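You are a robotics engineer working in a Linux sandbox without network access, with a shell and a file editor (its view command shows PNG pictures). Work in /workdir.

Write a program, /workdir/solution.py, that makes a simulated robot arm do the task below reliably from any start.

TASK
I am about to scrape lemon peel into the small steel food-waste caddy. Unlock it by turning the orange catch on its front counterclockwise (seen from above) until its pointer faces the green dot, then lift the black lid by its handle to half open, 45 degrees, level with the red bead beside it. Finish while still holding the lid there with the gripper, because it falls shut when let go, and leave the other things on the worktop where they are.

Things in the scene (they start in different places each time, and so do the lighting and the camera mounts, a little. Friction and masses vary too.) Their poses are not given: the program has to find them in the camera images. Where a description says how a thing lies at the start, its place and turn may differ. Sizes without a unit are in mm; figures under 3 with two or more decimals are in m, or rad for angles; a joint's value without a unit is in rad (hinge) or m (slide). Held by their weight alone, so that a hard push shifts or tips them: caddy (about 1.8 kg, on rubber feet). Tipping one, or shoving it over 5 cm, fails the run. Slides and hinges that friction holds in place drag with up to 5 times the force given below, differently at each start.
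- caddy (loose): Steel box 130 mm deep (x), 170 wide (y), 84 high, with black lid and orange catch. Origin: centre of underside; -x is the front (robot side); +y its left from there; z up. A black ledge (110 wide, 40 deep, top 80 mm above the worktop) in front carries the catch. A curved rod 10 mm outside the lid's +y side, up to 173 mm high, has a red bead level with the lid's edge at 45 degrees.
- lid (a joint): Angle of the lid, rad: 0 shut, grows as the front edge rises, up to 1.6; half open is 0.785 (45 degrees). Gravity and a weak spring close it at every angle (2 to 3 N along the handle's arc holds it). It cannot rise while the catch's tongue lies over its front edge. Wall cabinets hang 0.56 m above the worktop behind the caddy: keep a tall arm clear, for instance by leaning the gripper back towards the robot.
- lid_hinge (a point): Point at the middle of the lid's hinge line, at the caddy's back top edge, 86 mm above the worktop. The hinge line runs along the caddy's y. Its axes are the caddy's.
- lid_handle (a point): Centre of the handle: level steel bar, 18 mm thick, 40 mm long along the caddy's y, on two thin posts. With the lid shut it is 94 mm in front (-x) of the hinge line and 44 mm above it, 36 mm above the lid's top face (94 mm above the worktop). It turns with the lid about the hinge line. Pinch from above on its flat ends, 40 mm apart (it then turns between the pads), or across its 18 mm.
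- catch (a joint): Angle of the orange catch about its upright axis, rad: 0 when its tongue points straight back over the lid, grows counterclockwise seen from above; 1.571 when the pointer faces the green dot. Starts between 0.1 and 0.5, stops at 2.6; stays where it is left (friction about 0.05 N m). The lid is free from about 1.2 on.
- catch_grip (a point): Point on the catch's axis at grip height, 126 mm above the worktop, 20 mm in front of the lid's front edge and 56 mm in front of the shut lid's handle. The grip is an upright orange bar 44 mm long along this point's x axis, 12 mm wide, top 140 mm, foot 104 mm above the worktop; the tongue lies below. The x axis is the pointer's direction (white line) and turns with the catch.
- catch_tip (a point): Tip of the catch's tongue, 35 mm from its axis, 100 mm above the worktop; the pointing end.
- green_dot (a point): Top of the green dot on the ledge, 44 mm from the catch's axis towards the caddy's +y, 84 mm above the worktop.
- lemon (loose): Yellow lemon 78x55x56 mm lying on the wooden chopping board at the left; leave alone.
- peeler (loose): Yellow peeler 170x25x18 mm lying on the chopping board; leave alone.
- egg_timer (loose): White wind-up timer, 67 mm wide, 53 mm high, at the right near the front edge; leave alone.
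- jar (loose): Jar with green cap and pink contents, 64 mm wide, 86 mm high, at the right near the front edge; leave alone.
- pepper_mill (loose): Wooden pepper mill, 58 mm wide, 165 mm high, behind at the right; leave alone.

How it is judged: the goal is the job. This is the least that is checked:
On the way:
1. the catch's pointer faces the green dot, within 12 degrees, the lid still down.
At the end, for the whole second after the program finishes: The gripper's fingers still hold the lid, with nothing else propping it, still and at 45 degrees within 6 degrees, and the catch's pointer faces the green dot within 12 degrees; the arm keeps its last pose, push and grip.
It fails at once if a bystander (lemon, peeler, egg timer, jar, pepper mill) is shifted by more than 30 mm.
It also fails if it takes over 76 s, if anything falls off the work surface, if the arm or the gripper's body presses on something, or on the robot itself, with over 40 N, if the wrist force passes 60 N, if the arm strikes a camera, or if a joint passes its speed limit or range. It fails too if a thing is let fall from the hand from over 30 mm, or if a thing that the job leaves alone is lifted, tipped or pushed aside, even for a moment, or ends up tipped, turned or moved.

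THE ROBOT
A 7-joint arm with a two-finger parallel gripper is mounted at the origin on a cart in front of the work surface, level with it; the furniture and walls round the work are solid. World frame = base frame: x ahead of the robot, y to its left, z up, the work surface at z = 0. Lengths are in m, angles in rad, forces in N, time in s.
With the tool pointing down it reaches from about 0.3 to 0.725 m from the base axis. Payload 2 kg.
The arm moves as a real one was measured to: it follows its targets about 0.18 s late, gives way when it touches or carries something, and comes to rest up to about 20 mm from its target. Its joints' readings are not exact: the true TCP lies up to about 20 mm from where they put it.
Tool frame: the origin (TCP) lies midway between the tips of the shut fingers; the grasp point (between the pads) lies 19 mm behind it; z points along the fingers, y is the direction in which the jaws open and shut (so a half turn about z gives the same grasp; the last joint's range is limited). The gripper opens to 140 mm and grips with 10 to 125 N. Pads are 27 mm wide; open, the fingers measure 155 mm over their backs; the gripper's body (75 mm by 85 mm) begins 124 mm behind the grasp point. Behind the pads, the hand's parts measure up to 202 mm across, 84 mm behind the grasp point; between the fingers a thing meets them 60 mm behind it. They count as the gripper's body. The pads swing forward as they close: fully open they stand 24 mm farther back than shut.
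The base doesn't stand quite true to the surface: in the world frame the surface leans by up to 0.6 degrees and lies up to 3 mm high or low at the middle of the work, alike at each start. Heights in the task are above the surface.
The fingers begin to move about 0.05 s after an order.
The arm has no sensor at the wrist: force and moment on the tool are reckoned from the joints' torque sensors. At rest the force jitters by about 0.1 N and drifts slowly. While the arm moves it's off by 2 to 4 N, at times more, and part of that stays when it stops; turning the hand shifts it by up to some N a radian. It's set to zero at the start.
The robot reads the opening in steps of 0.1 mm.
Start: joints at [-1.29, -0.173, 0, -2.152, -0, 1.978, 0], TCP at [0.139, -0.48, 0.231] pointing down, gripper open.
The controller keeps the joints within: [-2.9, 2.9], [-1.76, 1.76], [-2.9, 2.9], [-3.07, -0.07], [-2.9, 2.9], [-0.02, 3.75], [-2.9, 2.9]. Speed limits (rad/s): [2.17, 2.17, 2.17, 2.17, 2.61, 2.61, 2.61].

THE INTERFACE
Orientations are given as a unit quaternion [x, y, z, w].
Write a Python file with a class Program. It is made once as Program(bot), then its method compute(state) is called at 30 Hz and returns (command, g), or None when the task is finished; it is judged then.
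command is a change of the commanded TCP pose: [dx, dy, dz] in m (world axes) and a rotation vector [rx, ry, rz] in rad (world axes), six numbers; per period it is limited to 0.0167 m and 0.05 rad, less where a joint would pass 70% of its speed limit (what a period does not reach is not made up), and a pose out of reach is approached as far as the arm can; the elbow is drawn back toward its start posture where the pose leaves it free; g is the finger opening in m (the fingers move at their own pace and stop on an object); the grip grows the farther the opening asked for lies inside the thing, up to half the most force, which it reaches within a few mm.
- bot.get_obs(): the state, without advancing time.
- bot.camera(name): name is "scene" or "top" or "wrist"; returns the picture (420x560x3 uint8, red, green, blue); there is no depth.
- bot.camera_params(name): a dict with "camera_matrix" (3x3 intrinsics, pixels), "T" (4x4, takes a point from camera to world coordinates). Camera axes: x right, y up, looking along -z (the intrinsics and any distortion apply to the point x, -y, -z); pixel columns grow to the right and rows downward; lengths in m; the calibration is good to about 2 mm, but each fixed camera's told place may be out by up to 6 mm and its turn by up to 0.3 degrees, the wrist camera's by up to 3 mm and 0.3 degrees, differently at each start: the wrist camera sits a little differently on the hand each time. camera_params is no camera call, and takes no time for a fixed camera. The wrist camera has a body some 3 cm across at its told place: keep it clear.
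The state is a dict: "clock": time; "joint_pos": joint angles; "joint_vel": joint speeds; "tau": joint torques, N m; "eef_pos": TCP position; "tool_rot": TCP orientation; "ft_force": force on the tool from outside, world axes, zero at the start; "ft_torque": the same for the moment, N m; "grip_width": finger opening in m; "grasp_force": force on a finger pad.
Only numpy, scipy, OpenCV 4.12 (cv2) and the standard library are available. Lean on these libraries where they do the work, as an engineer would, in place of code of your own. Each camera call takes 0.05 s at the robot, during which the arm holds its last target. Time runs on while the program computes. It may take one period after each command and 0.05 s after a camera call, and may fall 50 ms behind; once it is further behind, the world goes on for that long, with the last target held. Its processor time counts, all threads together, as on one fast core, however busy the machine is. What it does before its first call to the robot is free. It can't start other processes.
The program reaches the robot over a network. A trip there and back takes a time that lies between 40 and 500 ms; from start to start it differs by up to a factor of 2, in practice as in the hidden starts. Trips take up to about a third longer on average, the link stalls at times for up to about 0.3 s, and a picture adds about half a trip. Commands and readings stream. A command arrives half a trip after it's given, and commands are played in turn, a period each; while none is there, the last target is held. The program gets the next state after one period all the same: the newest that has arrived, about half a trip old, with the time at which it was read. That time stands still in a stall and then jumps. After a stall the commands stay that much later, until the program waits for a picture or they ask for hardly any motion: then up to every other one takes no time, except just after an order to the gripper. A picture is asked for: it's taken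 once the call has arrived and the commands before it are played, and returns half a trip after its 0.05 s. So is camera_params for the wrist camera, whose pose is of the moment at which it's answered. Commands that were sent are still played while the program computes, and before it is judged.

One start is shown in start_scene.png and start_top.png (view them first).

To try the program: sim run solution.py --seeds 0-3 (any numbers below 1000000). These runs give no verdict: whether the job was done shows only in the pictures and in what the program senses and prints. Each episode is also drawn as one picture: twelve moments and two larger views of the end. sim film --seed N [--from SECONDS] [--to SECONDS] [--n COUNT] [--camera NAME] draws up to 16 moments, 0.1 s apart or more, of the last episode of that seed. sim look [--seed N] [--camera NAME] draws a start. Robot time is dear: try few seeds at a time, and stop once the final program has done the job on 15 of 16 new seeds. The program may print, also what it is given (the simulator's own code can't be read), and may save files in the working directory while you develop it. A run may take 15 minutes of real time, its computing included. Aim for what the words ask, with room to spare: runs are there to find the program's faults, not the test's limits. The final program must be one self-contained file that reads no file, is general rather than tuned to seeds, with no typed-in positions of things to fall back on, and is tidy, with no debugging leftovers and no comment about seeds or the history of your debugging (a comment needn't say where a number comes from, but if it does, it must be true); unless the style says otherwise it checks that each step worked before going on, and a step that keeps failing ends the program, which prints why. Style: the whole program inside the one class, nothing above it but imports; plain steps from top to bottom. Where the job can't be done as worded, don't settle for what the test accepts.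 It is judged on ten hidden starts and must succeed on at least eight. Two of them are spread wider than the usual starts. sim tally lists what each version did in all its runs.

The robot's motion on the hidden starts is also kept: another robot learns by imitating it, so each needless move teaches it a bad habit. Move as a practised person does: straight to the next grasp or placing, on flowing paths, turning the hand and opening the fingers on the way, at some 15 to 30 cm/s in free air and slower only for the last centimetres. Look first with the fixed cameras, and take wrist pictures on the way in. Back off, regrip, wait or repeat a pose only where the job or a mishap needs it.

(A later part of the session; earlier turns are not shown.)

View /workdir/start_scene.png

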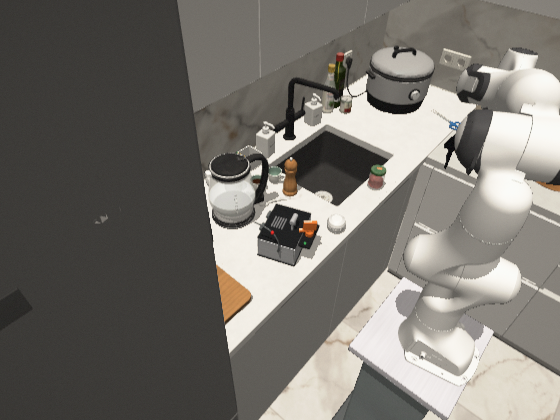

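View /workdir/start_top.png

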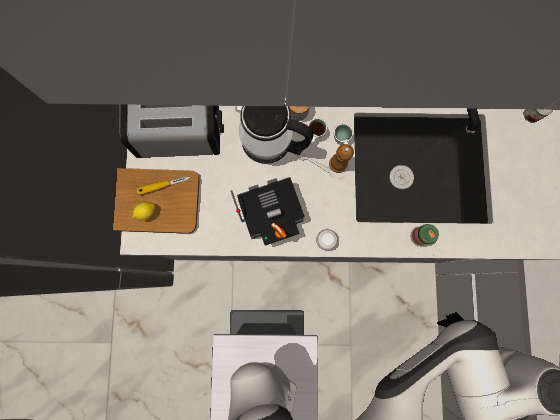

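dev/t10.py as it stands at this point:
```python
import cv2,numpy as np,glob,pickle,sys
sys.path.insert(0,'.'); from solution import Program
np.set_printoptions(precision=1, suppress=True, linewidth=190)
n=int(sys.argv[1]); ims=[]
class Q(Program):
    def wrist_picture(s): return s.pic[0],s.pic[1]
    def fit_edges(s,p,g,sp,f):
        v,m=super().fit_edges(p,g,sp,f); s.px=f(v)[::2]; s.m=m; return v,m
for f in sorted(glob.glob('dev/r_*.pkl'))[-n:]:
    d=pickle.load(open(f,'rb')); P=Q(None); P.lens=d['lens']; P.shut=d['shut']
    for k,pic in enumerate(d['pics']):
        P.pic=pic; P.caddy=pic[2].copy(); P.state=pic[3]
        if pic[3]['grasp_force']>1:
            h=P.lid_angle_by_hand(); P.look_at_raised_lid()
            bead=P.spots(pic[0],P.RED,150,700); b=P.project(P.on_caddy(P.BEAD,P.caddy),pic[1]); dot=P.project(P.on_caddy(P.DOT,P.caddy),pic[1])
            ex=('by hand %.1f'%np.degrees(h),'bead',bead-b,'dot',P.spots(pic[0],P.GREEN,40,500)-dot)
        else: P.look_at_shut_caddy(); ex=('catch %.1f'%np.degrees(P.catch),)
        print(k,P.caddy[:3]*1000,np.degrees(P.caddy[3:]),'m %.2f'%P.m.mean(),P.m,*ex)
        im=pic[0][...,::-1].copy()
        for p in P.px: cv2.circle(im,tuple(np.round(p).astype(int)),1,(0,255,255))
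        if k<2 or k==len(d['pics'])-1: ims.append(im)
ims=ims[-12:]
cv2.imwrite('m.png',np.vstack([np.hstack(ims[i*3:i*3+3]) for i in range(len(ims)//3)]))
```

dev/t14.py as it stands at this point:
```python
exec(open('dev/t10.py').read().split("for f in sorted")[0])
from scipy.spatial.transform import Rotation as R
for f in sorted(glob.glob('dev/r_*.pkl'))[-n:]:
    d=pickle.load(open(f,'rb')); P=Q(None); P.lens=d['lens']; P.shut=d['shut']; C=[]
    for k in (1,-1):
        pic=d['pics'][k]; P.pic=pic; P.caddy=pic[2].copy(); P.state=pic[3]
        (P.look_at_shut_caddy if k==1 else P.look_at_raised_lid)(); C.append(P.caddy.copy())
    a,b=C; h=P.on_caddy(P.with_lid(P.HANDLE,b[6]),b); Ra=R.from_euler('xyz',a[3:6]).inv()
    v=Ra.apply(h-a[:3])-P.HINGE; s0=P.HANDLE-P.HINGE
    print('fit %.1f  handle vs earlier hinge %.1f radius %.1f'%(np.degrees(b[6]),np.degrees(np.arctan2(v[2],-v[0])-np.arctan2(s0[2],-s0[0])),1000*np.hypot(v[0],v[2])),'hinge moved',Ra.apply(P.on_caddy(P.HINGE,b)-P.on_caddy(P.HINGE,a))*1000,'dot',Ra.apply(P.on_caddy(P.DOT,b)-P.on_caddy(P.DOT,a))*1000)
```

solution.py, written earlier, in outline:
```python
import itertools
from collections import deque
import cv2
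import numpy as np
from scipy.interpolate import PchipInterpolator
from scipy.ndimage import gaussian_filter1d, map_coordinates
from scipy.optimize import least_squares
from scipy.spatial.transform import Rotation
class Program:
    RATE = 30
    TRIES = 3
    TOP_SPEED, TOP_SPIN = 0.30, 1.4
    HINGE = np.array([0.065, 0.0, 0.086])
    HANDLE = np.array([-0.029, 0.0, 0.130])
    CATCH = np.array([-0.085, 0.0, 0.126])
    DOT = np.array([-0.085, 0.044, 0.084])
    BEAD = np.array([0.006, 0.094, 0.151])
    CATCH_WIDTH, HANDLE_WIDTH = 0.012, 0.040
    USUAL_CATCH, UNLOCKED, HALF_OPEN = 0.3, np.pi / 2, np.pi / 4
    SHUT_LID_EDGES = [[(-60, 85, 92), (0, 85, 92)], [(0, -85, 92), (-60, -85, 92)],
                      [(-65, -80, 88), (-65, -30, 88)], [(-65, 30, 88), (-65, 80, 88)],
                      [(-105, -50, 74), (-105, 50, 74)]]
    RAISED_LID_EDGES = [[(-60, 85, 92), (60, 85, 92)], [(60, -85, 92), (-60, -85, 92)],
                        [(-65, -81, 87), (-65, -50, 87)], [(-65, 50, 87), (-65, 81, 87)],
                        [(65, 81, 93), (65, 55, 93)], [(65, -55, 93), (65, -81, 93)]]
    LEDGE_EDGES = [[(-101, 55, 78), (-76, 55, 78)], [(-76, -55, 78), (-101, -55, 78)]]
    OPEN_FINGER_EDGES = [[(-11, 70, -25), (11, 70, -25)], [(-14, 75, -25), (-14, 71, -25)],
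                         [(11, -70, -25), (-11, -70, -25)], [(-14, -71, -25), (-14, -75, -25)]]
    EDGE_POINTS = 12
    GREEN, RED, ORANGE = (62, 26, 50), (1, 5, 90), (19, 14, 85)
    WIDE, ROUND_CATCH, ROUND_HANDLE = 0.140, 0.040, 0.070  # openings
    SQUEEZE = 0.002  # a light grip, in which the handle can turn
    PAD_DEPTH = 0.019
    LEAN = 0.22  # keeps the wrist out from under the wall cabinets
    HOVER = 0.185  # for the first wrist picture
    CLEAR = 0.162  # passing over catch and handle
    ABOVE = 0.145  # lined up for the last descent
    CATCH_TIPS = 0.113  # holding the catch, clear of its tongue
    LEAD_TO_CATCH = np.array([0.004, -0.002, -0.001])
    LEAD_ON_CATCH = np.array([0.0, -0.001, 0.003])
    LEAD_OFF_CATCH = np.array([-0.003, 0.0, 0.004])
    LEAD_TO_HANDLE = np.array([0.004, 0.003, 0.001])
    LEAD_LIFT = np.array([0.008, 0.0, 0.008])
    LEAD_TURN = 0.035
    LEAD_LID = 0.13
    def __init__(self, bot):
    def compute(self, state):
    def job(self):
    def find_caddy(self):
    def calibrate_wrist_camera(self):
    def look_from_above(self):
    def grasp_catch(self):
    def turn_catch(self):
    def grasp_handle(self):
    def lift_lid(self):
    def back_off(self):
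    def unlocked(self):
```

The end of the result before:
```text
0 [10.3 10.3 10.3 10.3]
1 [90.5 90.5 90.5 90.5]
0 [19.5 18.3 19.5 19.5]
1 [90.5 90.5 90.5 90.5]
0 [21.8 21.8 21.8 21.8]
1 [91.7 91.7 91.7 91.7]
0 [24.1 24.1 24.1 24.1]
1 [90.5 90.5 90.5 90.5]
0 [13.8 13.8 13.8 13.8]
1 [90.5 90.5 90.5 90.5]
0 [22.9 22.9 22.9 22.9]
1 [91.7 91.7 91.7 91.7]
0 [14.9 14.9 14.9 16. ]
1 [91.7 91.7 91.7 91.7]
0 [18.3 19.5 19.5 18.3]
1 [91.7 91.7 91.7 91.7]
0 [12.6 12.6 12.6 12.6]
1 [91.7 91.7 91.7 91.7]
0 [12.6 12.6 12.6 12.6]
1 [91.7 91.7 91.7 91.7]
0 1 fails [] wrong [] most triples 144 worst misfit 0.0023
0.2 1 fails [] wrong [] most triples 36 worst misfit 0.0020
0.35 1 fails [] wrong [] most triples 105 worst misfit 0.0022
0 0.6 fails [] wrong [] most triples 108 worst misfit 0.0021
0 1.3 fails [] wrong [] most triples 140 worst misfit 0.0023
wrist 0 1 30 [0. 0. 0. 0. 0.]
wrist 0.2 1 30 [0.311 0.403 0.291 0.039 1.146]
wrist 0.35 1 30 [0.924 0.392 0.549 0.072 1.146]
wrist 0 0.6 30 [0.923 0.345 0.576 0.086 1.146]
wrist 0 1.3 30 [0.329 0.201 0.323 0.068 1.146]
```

```bash
cd /workdir; cat solution.py dev/wrap.py > dev/fa.py; cat >> dev/fa.py <<'E'
    LEAD_LID=0.0
    first=True
    def turn_catch(s):
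        if s.first: s.UNLOCKED=1.1
        yield from super().turn_catch()
        s.first=False; s.UNLOCKED=np.pi/2
E
cat solution.py dev/wrap.py > dev/fb.py; cat >> dev/fb.py <<'E'
    LEAD_LID=0.23
    first=True
    def lift_lid(s):
        yield from super().lift_lid()
        if s.first:
            s.first=False; s.LEAD_LID=.13; raise RuntimeError('injected')
E
sim run dev/fa.py --seeds 177; sim run dev/fb.py --seeds 151
```

```text
seed 177: ran (28.86 s)
  peaks (forces smoothed over 0.04 s; joint_speed as a share of its limit): {'wrist_N': 10.6, 'joint_speed': 0.56}
  printed:
    0.00 top [563.3  73.9   0. ] [ 0.   0.  -6.5  0. ]
    0.00 fit [-1.  -0.7 -0.1] [] m 1.00 [1. 1. 1. 1.] cpu 0.020
    4.91 rest after 0.54 lead [ 8.9 -2.3  1.8] [-0.7  0.4] F [-1.2 -1.4  1.5]
    5.38 fit [567.5  66.5   8.9] [-0.  -0.1 -7.6  0. ] m 0.89 [0.9 0.8 1.  1.  0.6 1.  0.9] cpu 0.032
    5.38 catch 19.5 cpu 0.048
    7.02 rest after 0.58 lead [ 3.8 -1.8 -0.6] [-0.7  0.8] F [ 1.  -1.1  1. ]
    7.02 miss catch [-0.2 -0.2 -0.4] [-0.2  0.2  0.4]
    7.65 grip catch 11.3 mm 21.6 N
    9.03 rest after 0.52 lead [ 0.4 -1.6  2.8] [2.3 0.2] F [-4.9  1.3  4. ]
    11.81 rest after 0.57 lead [ 4.  -0.8  1.1] [-0.8  1.1] F [-0.  -0.2  1.3]
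    12.27 fit [567.2  70.7   8. ] [-0.1 -0.4 -7.5  0. ] m 0.90 [1.  0.8 1.  0.9 0.8 0.9 0.9] cpu 0.032
    12.27 catch 61.9 cpu 0.044
    Trying again: the catch stands at 62 degrees.
    14.37 rest after 0.60 lead [-4.3  3.8  6. ] [ 1.  -1.1] F [ 1.7 -1.   1.4]
    14.82 fit [568.3  66.6   8.6] [-0.1 -0.4 -7.7  0. ] m 0.99 [1.  1.  1.  0.9 1.  1.  1. ] cpu 0.028
    14.82 catch 60.7 cpu 0.048
    16.84 rest after 0.47 lead [ 4.3  3.4 -1.4] [0.8 1. ] F [-1.2 -0.6  0.4]
    16.84 miss catch [ 4.  -3.7  0.4] [ 0.3  5.4 -0.4]
    17.48 grip catch 11.9 mm 17.7 N
    18.65 rest after 0.58 lead [-0.9  0.5  2.8] [1.9 0.4] F [ 0.7 -0.6 -0.6]
    21.44 rest after 0.57 lead [ 4.1 -1.4  1.1] [-0.8  1.1] F [-1.6  1.   2.3]
    21.93 fit [567.3  70.6   8.3] [-0.2 -0.5 -7.5  0. ] m 0.93 [1.  0.8 0.9 1.  0.8 1.  0.9] cpu 0.032
    21.93 catch 91.7 cpu 0.052
    21.93 miss handle [-1.   0.3  0.1] [-1.  -0.  -0.3]
    22.56 grip handle 39.1 mm 24.2 N
    24.49 rest after 0.51 lead [20.9 -1.4 13.5] [0.1 1.3] F [-4.9  0.2  0.2]
    24.49 by hand 37.2
    24.93 fit [570.3  68.7   8.3] [-0.2 -1.6 -7.6 36.2] m 0.88 [1.  1.  1.  0.8 1.  0.2 1.  1. ] cpu 0.044
    24.93 grip handle 38.9 mm 27.7 N
    26.11 rest after 0.49 lead [20.9 -1.3 12.6] [0.  1.2] F [-7.   1.2  0.3]
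    26.11 by hand 45.8
    26.56 fit [570.4  68.5   8.5] [-0.1 -1.7 -7.6 44.6] m 0.88 [0.9 1.  1.  0.9 1.  1.  0.5 0.7] cpu 0.035
    26.56 grip handle 38.9 mm 27.7 N
    Done: catch at 92 degrees, lid held at 45 degrees.
    /workdir/dev/r_1799218533670.pkl
seed 177 drawn, picture: /workdir/pics/film_15_177.png
1 run
seed 151: ran (30.9 s, 0.1 s of it while the program computed)
  peaks (forces smoothed over 0.04 s; joint_speed as a share of its limit): {'wrist_N': 9.77, 'joint_speed': 0.52}
  printed:
    0.00 top [562.7 -28.2   0. ] [ 0.   0.  -7.4  0. ]
    0.00 fit [ 0.8  1.9 -1.6] [] m 1.00 [1. 1. 1. 1.] cpu 0.024
    4.08 rest after 0.46 lead [ 8.7 -3.3  2.1] [1.1 0.4] F [ 0.9 -1.4  1.4]
    4.42 fit [573.5 -44.6   8.6] [-0.2  0.2 -7.7  0. ] m 0.87 [1.  0.4 1.  1.  0.7 1.  1. ] cpu 0.036
    4.42 catch 22.9 cpu 0.063
    6.01 rest after 0.47 lead [ 3.7 -2.3 -0.3] [0.7 0.6] F [1.4 0.6 1.4]
    6.01 miss catch [-0.4  0.2 -0.7] [-0.3 -0.3  0.7]
    6.54 grip catch 12.3 mm 16.6 N
    8.44 rest after 0.59 lead [ 1.4 -1.7  2.7] [ 2.2 -0.5] F [-2.5 -1.5  4.3]
    11.33 rest after 0.65 lead [ 3.8 -1.1  1.1] [-0.8  1. ] F [ 0.  -0.1  1.6]
    11.86 fit [573.3 -40.5   7.6] [-0.3 -0.1 -7.8  0. ] m 0.89 [1.  0.9 0.9 1.  0.6 0.9 0.9] cpu 0.052
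    11.86 catch 91.7 cpu 0.112
    11.86 miss handle [-1.7 -0.4  0.7] [-1.4  0.5 -1. ]
    12.48 grip handle 39.1 mm 25.0 N
    14.63 rest after 0.42 lead [19.3  1.3  8.6] [-0.4  1.2] F [-5.2 -2.4  0.1]
    14.63 by hand 52.1
    14.99 fit [574.1 -43.1  10. ] [-0.5 -0.1 -7.9 49.3] m 0.77 [1.  1.  1.  1.  1.  1.  0.1 0.1] cpu 0.072
    14.99 grip handle 38.9 mm 26.2 N
    15.97 rest after 0.37 lead [11.   1.8  7.3] [-0.4  1.2] F [-5.3 -2.   0.8]
    15.97 by hand 52.3
    16.29 fit [574.  -43.2  10. ] [-0.6 -0.1 -7.9 49.3] m 0.78 [1.  1.  1.  1.  1.  1.  0.1 0.2] cpu 0.052
    16.29 grip handle 38.9 mm 26.3 N
    17.29 rest after 0.40 lead [4.7 2.2 6. ] [-0.4  1.2] F [-4.5 -2.8  1.5]
    17.29 by hand 51.6
    17.61 fit [573.9 -43.2   9.9] [-0.6 -0.2 -7.9 48.7] m 0.77 [1.  1.  1.  1.  1.  1.  0.2 0. ] cpu 0.048
    17.61 grip handle 38.9 mm 26.3 N
    18.55 rest after 0.36 lead [1.3 2.4 4.9] [-0.5  1.4] F [-0.8 -3.5  0.6]
    18.55 by hand 49.9
    18.88 fit [573.7 -43.2   9.6] [-0.7 -0.2 -8.  47.2] m 0.78 [1.  1.  1.  1.  1.  1.  0.2 0. ] cpu 0.044
    18.88 grip handle 38.9 mm 26.1 N
    Trying again: injected.
    20.72 rest after 0.37 lead [1.  3.3 0.3] [-1.   1.1] F [-1.3 -2.4  4.3]
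    22.68 rest after 0.46 lead [-4.8  3.   6.5] [ 1.2 -0.9] F [-0.7 -0.3  2.2]
    22.99 fit [573.9 -45.3   7.6] [-0.6 -0.  -7.9  0. ] m 0.99 [1.  1.  1.  1.  1.  0.9 1. ] cpu 0.028
    22.99 catch 90.5 cpu 0.056
    25.68 rest after 0.47 lead [ 3.6 -1.5  0.8] [-0.7  1. ] F [1.6 0.1 2.6]
    26.01 fit [573.6 -40.7   7.9] [-0.6 -0.3 -7.8  0. ] m 0.90 [1.  0.9 0.9 1.  0.7 0.9 0.9] cpu 0.032
    26.01 catch 91.7 cpu 0.052
    26.01 miss handle [-1.8  0.3 -0.2] [-1.8 -0.2 -0.2]
    26.55 grip handle 39.2 mm 20.5 N
    28.55 rest after 0.40 lead [20.6  1.1 10.8] [-0.3  1.4] F [-6.  -0.8  0.4]
    28.55 by hand 45.3
    28.84 fit [576.3 -43.2   8.1] [-0.6 -1.6 -7.9 44.4] m 0.90 [1.  1.  1.  0.9 1.  1.  0.6 0.7] cpu 0.044
    28.84 grip handle 38.9 mm 26.9 N
    Done: catch at 92 degrees, lid held at 44 degrees.
    /workdir/dev/r_1799218603244.pkl
seed 151 drawn, picture: /workdir/pics/film_16_151.png
1 run
```

View /workdir/pics/film_16_151.png

```bash
cd /workdir; python3 dev/t10.py 1; python3 dev/t14.py 2; sim film --seed 151 --from 12 --to 21 --n 12 --camera wrist
```

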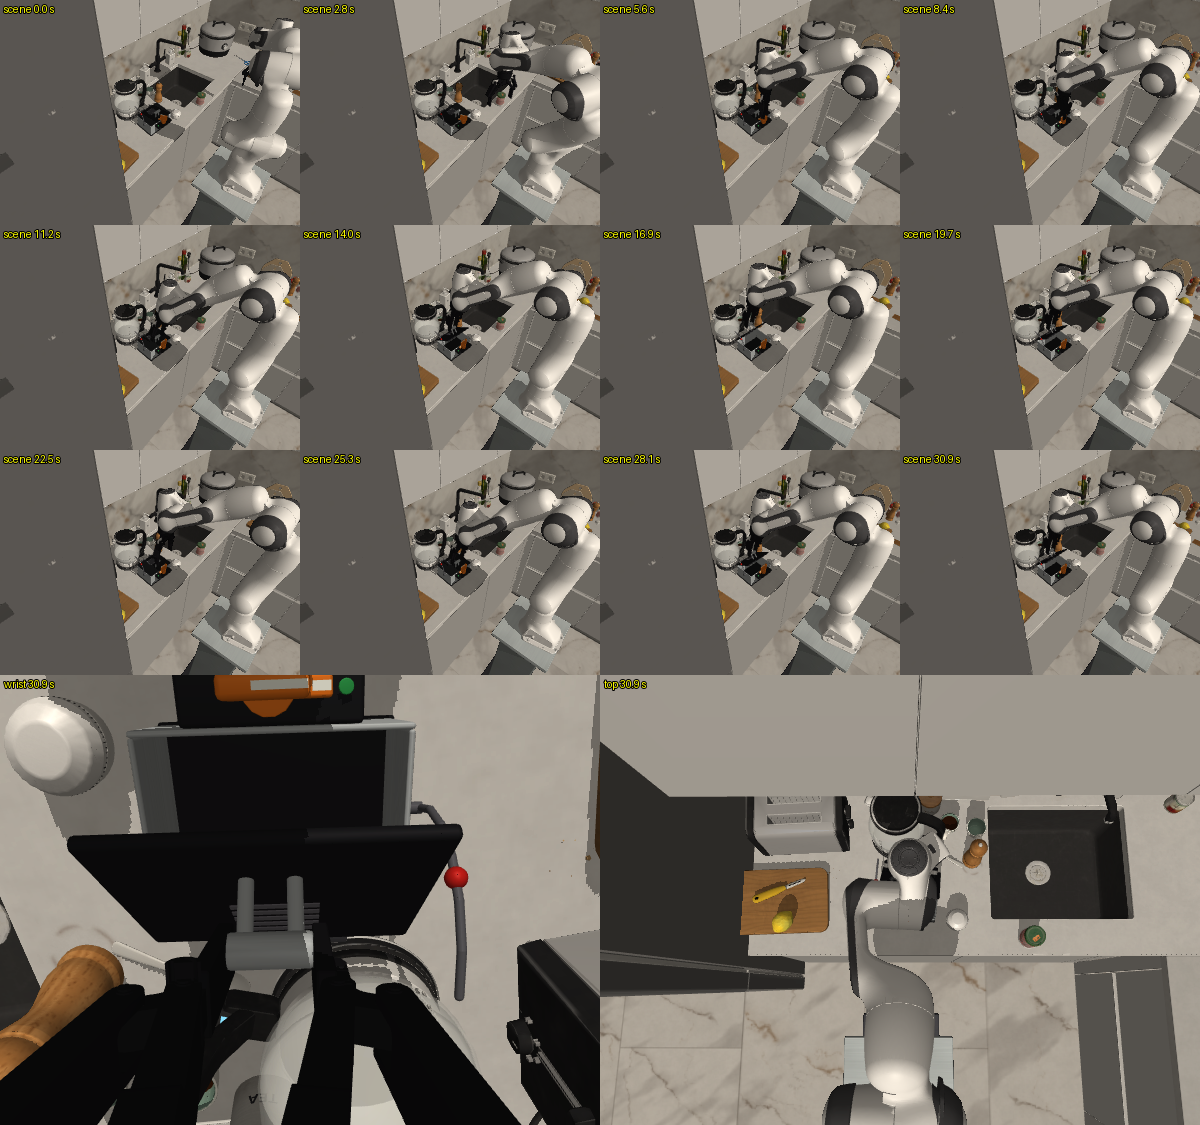

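```text
0 [573.5 -44.6   8.6] [-0.2  0.2 -7.7  0. ] m 0.87 [1.  0.4 1.  1.  0.7 1.  1. ] catch 22.9
1 [573.3 -40.5   7.6] [-0.3 -0.1 -7.8  0. ] m 0.89 [1.  0.9 0.9 1.  0.6 0.9 0.9] catch 91.7
2 [574.1 -43.1  10. ] [-0.6 -0.1 -7.9 49.3] m 0.76 [1.  1.  1.  1.  1.  1.  0.1 0. ] by hand 52.3 bead [[3.  0.3]] dot []
3 [574.  -43.1  10. ] [-0.6 -0.1 -7.9 49.3] m 0.78 [1.  1.  1.  1.  1.  1.  0.1 0.2] by hand 52.3 bead [[2.8 0.3]] dot []
4 [573.9 -43.2   9.9] [-0.6 -0.2 -7.9 48.7] m 0.77 [1.  1.  1.  1.  1.  1.  0.2 0. ] by hand 51.6 bead [[ 2.1 -0. ]] dot []
5 [573.7 -43.2   9.7] [-0.6 -0.2 -8.  47.2] m 0.78 [1.  1.  1.  1.  1.  1.  0.2 0. ] by hand 49.8 bead [[ 0.8 -1. ]] dot [[-0.5  6.2]]
6 [573.9 -45.3   7.6] [-0.6 -0.  -7.9  0. ] m 0.99 [1.  1.  1.  1.  1.  0.9 1. ] catch 90.5
7 [573.6 -40.7   7.9] [-0.6 -0.3 -7.8  0. ] m 0.90 [1.  0.9 0.9 1.  0.7 0.9 0.9] catch 91.7
8 [576.2 -43.2   8.2] [-0.6 -1.5 -7.9 44.4] m 0.90 [1.  1.  1.  0.9 1.  1.  0.6 0.7] by hand 45.5 bead [[0.2 1.9]] dot [[ 0.3 -0.9]]
fit 44.6  handle vs earlier hinge 44.5 radius 105.0 hinge moved [ 1.5 -1.8  1.8] dot [ 1.7 -1.4 -1.4]
fit 44.4  handle vs earlier hinge 43.9 radius 105.4 hinge moved [ 1.  -2.1  2.1] dot [ 1.3 -1.6 -1.9]
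picture: /workdir/pics/part_0_151.png
```

```bash
cd /workdir; cat > dev/t19.py <<'E'
import cv2,numpy as np,glob,pickle,sys
sys.path.insert(0,'.'); from solution import Program
from scipy.optimize import least_squares
np.set_printoptions(precision=1, suppress=True, linewidth=190)
ims=[]
for f in sorted(glob.glob('dev/r_*.pkl'))[2:]:
    d=pickle.load(open(f,'rb')); P=Program(None); im,cp=d['extra']['scene']; P.lens=cp['camera_matrix']; T=cp['T']
    c=d['caddy'].copy(); c[2:5]=0; c[:2]+=[-.008,.012]; M=np.array([P.DOT,P.BEAD]); px=P.project(P.on_caddy(M,c),T); S=[]
    for col,p in zip((P.GREEN,P.RED),px):
        s=P.spots(im,col,2,40); S.append(s[np.argmin(np.linalg.norm(s-p,axis=1))])
    S=np.array(S); r=least_squares(lambda v:(P.project(P.on_caddy(M,c+np.r_[v,0,0,0,0,0]),T)-S).ravel(),[0,0]); c[:2]+=r.x
    u,v=S[1].astype(int); k=7; crop=cv2.resize((255*(im[v-30:v+28,u-18:u+52,::-1]/255.)**.6).astype(np.uint8),None,fx=k,fy=k,interpolation=cv2.INTER_CUBIC)
    for a,col in ((39,(255,128,0)),(45,(0,255,255)),(51,(255,0,255))):
        pts=np.array([[x,.085,.090] for x in np.linspace(-.065,.03,6)]+[[-.065,y,.090] for y in np.linspace(-.085,.085,8)])
        for p in P.project(P.on_caddy(P.with_lid(pts,np.radians(a)),c),T): cv2.circle(crop,tuple(np.round((p-[u-18,v-30]+.5)*k-.5).astype(int)),2,col,-1)
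    ims.append(crop); print(np.abs(r.fun).max().round(1),np.degrees(d['caddy'][5:]))
cv2.imwrite('m.png',np.vstack([np.hstack(ims[i*3:i*3+3]) for i in range(3)]))
E
python3 dev/t19.py
```

View /workdir/m.png

```text
0.4 [11.2 45. ]
0.8 [44.8 44.4]
0.1 [-45.3  45. ]
0.3 [-31.4  44.8]
0.6 [-14.4  45.7]
0.4 [-2.2 45.3]
0.5 [-28.8  44.3]
0.6 [ 2.8 44.5]
0.3 [-7.6 44.6]
0.2 [-7.9 44.4]
```

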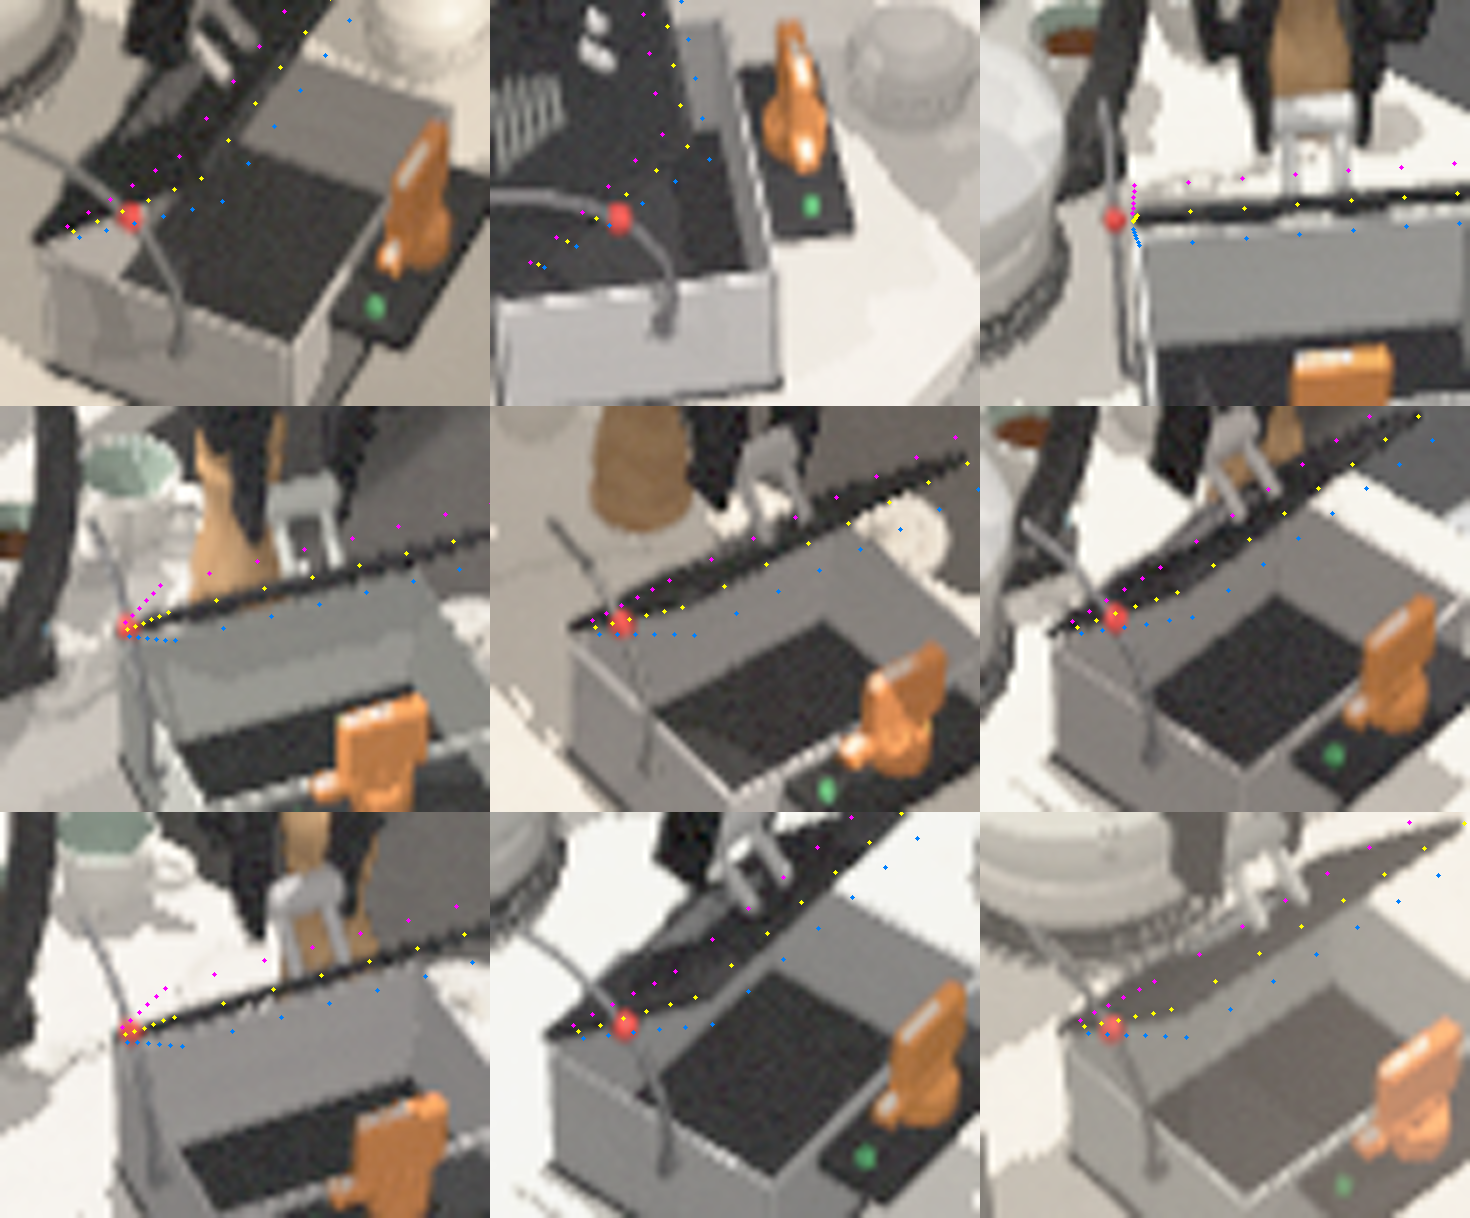

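```bash
cd /workdir; sim run solution.py --seeds 5000-5007
```

```text
seed 5000: ran (17.05 s)
  peaks (forces smoothed over 0.04 s; joint_speed as a share of its limit): {'wrist_N': 10.05, 'joint_speed': 0.52}
  printed:
    Done: catch at 92 degrees, lid held at 45 degrees.
seed 5001: ran (16.02 s, 0.05 s of it while the program computed)
  peaks (forces smoothed over 0.04 s; joint_speed as a share of its limit): {'wrist_N': 6.76, 'joint_speed': 0.53}
  printed:
    Done: catch at 92 degrees, lid held at 45 degrees.
seed 5002: ran (17.37 s, 0.05 s of it while the program computed)
  peaks (forces smoothed over 0.04 s; joint_speed as a share of its limit): {'wrist_N': 6.37, 'joint_speed': 0.59}
  printed:
    Done: catch at 92 degrees, lid held at 45 degrees.
seed 5003: ran (16.75 s, 0.05 s of it while the program computed)
  peaks (forces smoothed over 0.04 s; joint_speed as a share of its limit): {'wrist_N': 6.36, 'joint_speed': 0.53}
  printed:
    Done: catch at 92 degrees, lid held at 44 degrees.
seed 5004: ran (15.62 s)
  peaks (forces smoothed over 0.04 s; joint_speed as a share of its limit): {'wrist_N': 10.23, 'joint_speed': 0.51}
  printed:
    Done: catch at 92 degrees, lid held at 45 degrees.
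seed 5005: ran (15.67 s, 0.11 s of it while the program computed)
  peaks (forces smoothed over 0.04 s; joint_speed as a share of its limit): {'wrist_N': 10.36, 'joint_speed': 0.52}
  printed:
    Done: catch at 92 degrees, lid held at 45 degrees.
seed 5006: ran (16.37 s, 0.1 s of it while the program computed)
  peaks (forces smoothed over 0.04 s; joint_speed as a share of its limit): {'wrist_N': 10.06, 'joint_speed': 0.51}
  printed:
    Done: catch at 92 degrees, lid held at 46 degrees.
seed 5007: ran (15.69 s, 0.06 s of it while the program computed)
  peaks (forces smoothed over 0.04 s; joint_speed as a share of its limit): {'wrist_N': 10.24, 'joint_speed': 0.51}
  printed:
    Done: catch at 92 degrees, lid held at 45 degrees.
seed 5000 drawn, picture: /workdir/pics/film_24_5000.png
seed 5001 drawn, picture: /workdir/pics/film_24_5001.png
seed 5002 drawn, picture: /workdir/pics/film_24_5002.png
seed 5003 drawn, picture: /workdir/pics/film_24_5003.png
seed 5004 drawn, picture: /workdir/pics/film_24_5004.png
seed 5005 drawn, picture: /workdir/pics/film_24_5005.png
seed 5006 drawn, picture: /workdir/pics/film_24_5006.png
seed 5007 drawn, picture: /workdir/pics/film_24_5007.png
8 run
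```

```bash
cd /workdir; cat > dev/ends.py <<'E'
import cv2,numpy as np,glob,sys
fs=[sorted(glob.glob(f'pics/film_*_{s}.png'))[-1] for s in range(int(sys.argv[1]),int(sys.argv[1])+8)]
ims=[cv2.resize(cv2.imread(f)[675:],None,fx=.75,fy=.75,interpolation=cv2.INTER_AREA) for f in fs]
cv2.imwrite('m.png',np.vstack([np.hstack(ims[i*2:i*2+2]) for i in range(4)]))
E
python3 dev/ends.py 5000
```

View /workdir/m.png

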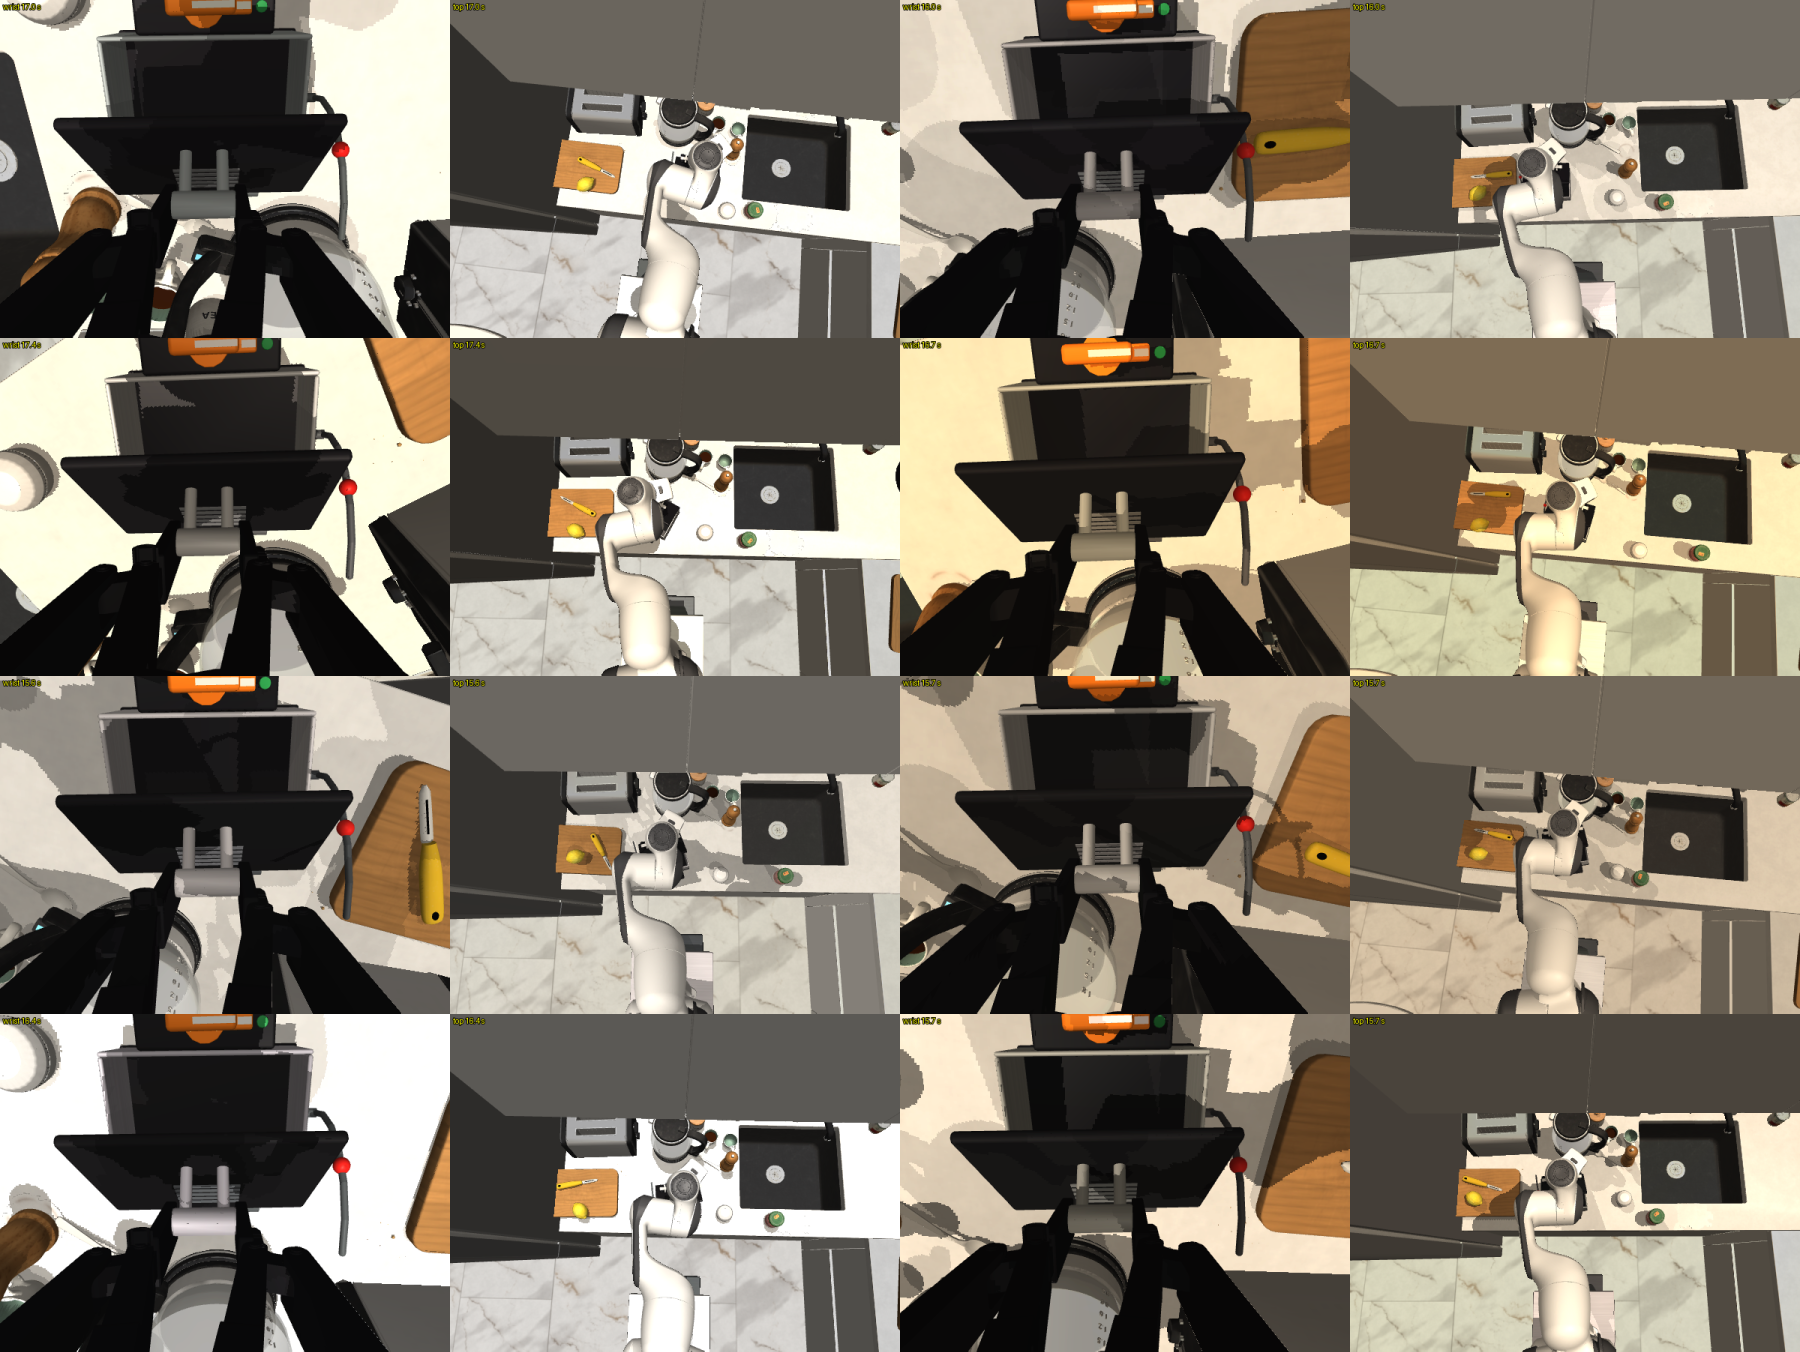

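```bash
cd /workdir; sim run solution.py --seeds 5008-5015 | grep -v drawn; python3 dev/ends.py 5008; sim tally
```

View /workdir/m.png

```text
seed 5008: ran (16.59 s, 0.05 s of it while the program computed)
  peaks (forces smoothed over 0.04 s; joint_speed as a share of its limit): {'wrist_N': 10.04, 'joint_speed': 0.52}
  printed:
    Done: catch at 92 degrees, lid held at 45 degrees.
seed 5009: ran (16.15 s, 0.05 s of it while the program computed)
  peaks (forces smoothed over 0.04 s; joint_speed as a share of its limit): {'wrist_N': 8.26, 'joint_speed': 0.52}
  printed:
    Done: catch at 92 degrees, lid held at 45 degrees.
seed 5010: ran (15.27 s, 0.05 s of it while the program computed)
  peaks (forces smoothed over 0.04 s; joint_speed as a share of its limit): {'wrist_N': 9.19, 'joint_speed': 0.52}
  printed:
    Done: catch at 92 degrees, lid held at 44 degrees.
seed 5011: ran (15.37 s, 0.11 s of it while the program computed)
  peaks (forces smoothed over 0.04 s; joint_speed as a share of its limit): {'wrist_N': 9.85, 'joint_speed': 0.52}
  printed:
    Done: catch at 92 degrees, lid held at 46 degrees.
seed 5012: ran (15.84 s)
  peaks (forces smoothed over 0.04 s; joint_speed as a share of its limit): {'wrist_N': 7.43, 'joint_speed': 0.52}
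  printed:
    Done: catch at 92 degrees, lid held at 44 degrees.
seed 5013: ran (16.38 s)
  peaks (forces smoothed over 0.04 s; joint_speed as a share of its limit): {'wrist_N': 5.69, 'joint_speed': 0.54}
  printed:
    Done: catch at 92 degrees, lid held at 44 degrees.
seed 5014: ran (16.6 s, 0.05 s of it while the program computed)
  peaks (forces smoothed over 0.04 s; joint_speed as a share of its limit): {'wrist_N': 9.95, 'joint_speed': 0.52}
  printed:
    Done: catch at 92 degrees, lid held at 46 degrees.
seed 5015: ran (16.16 s)
  peaks (forces smoothed over 0.04 s; joint_speed as a share of its limit): {'wrist_N': 9.97, 'joint_speed': 0.51}
  printed:
    Done: catch at 92 degrees, lid held at 45 degrees.
8 run
version 1, dev/probe0.py: 2 runs, on seeds 0-1; peak wrist force 0 N, highest fall 0 mm, largest shift of a thing to be left alone 0 mm
version 2, dev/probe1.py: 2 runs, on seeds 0-1; peak wrist force 1 N, highest fall 0 mm, largest shift of a thing to be left alone 0 mm
version 3, dev/d.py: 2 runs, on seeds 0-1; peak wrist force 9 N, highest fall 0 mm, largest shift of a thing to be left alone 0 mm
version 4, dev/d.py: 4 runs, on seeds 106-107,111,123; peak wrist force 12 N, highest fall 0 mm, largest shift of a thing to be left alone 0 mm
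version 5, dev/d.py: 4 runs, on seeds 200-203; peak wrist force 10 N, highest fall 0 mm, largest shift of a thing to be left alone 0 mm
version 6, dev/fa.py: 1 runs, on seeds 177; peak wrist force 11 N, highest fall 0 mm, largest shift of a thing to be left alone 0 mm
version 7, dev/fb.py: 1 runs, on seeds 151; peak wrist force 10 N, highest fall 0 mm, largest shift of a thing to be left alone 0 mm
version 8, solution.py as it stands: 16 runs, on seeds 5000-5015; peak wrist force 10 N, highest fall 0 mm, largest shift of a thing to be left alone 0 mm
```

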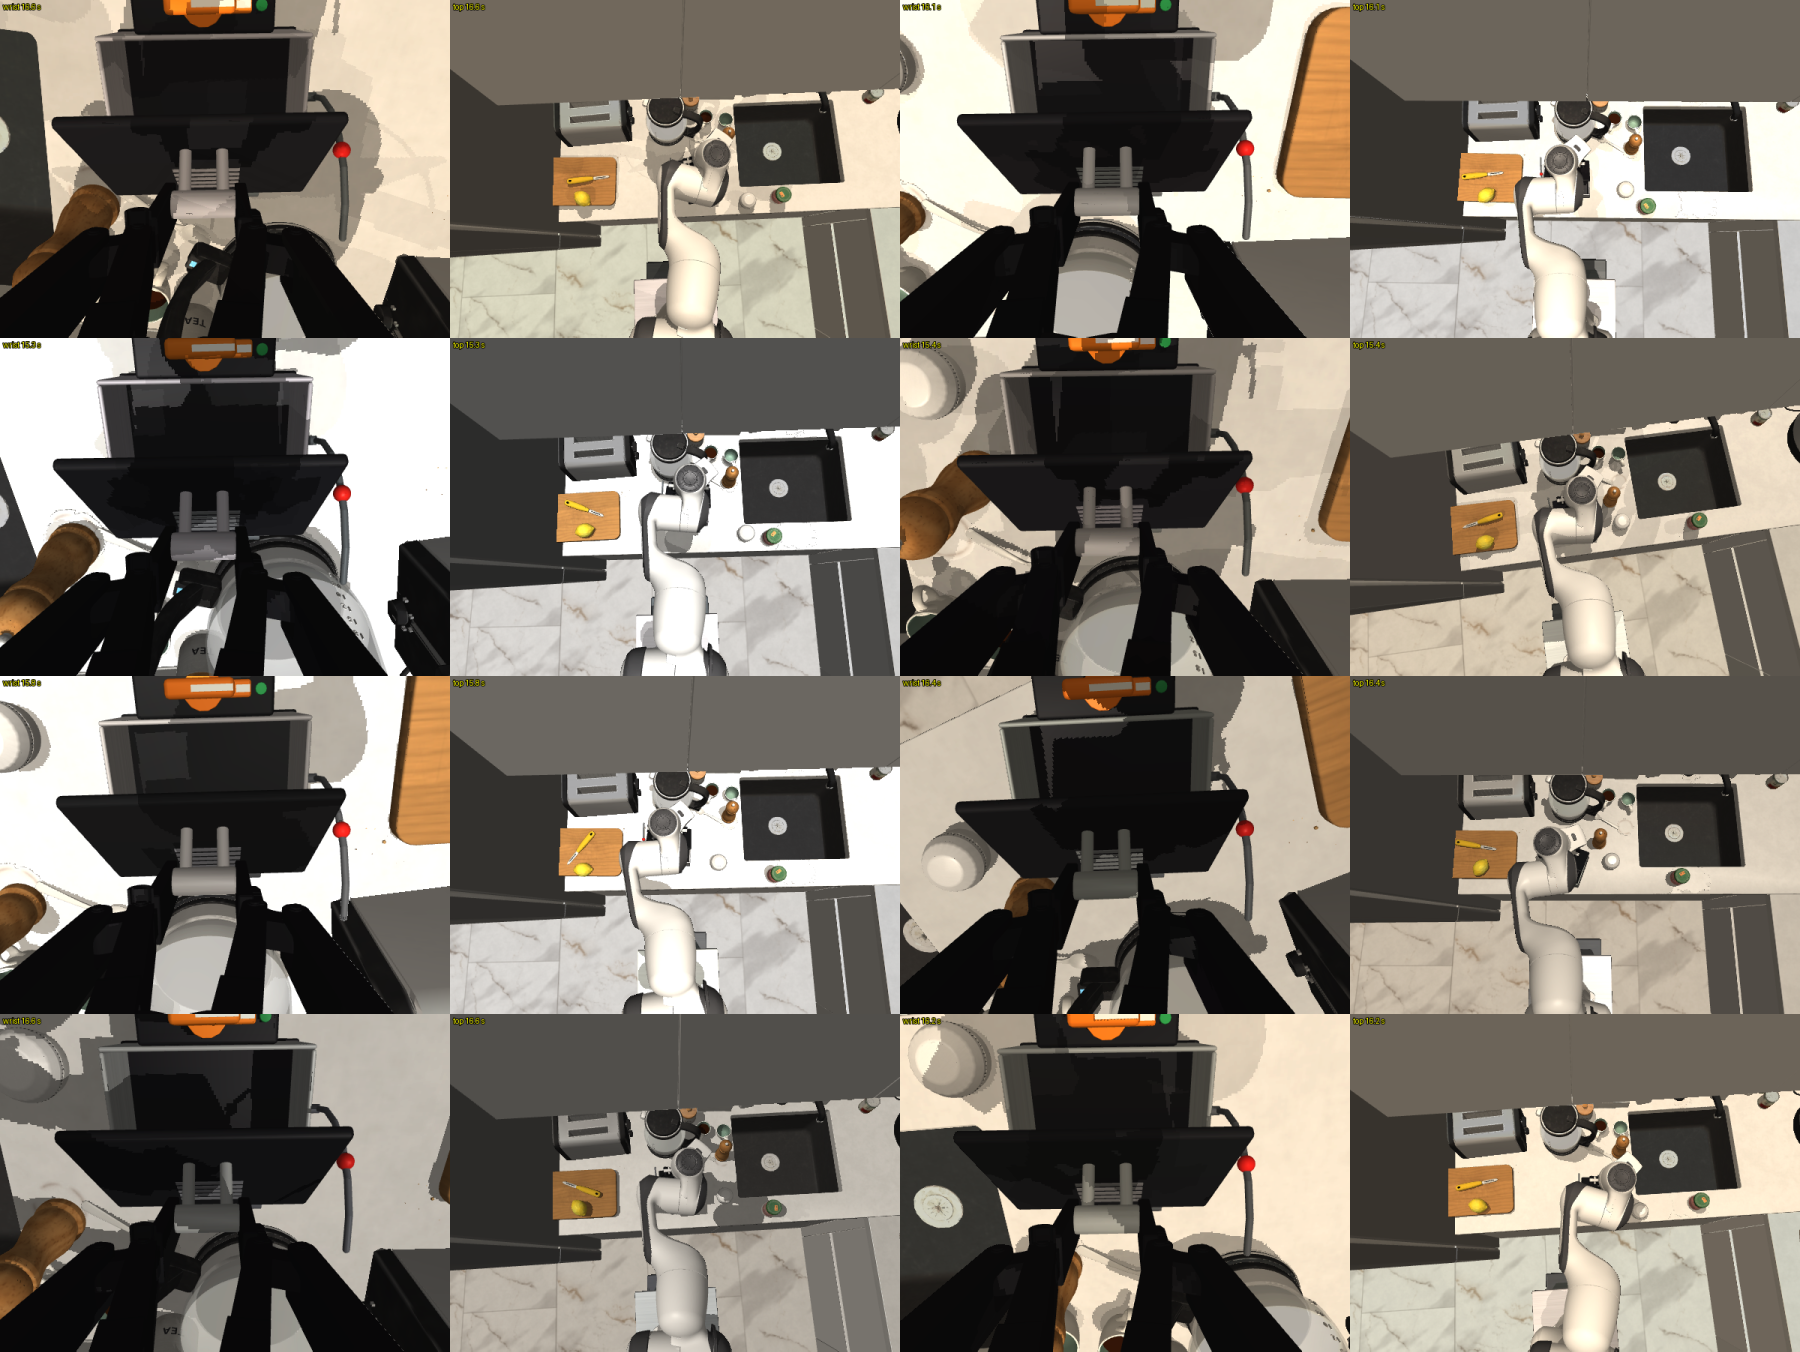

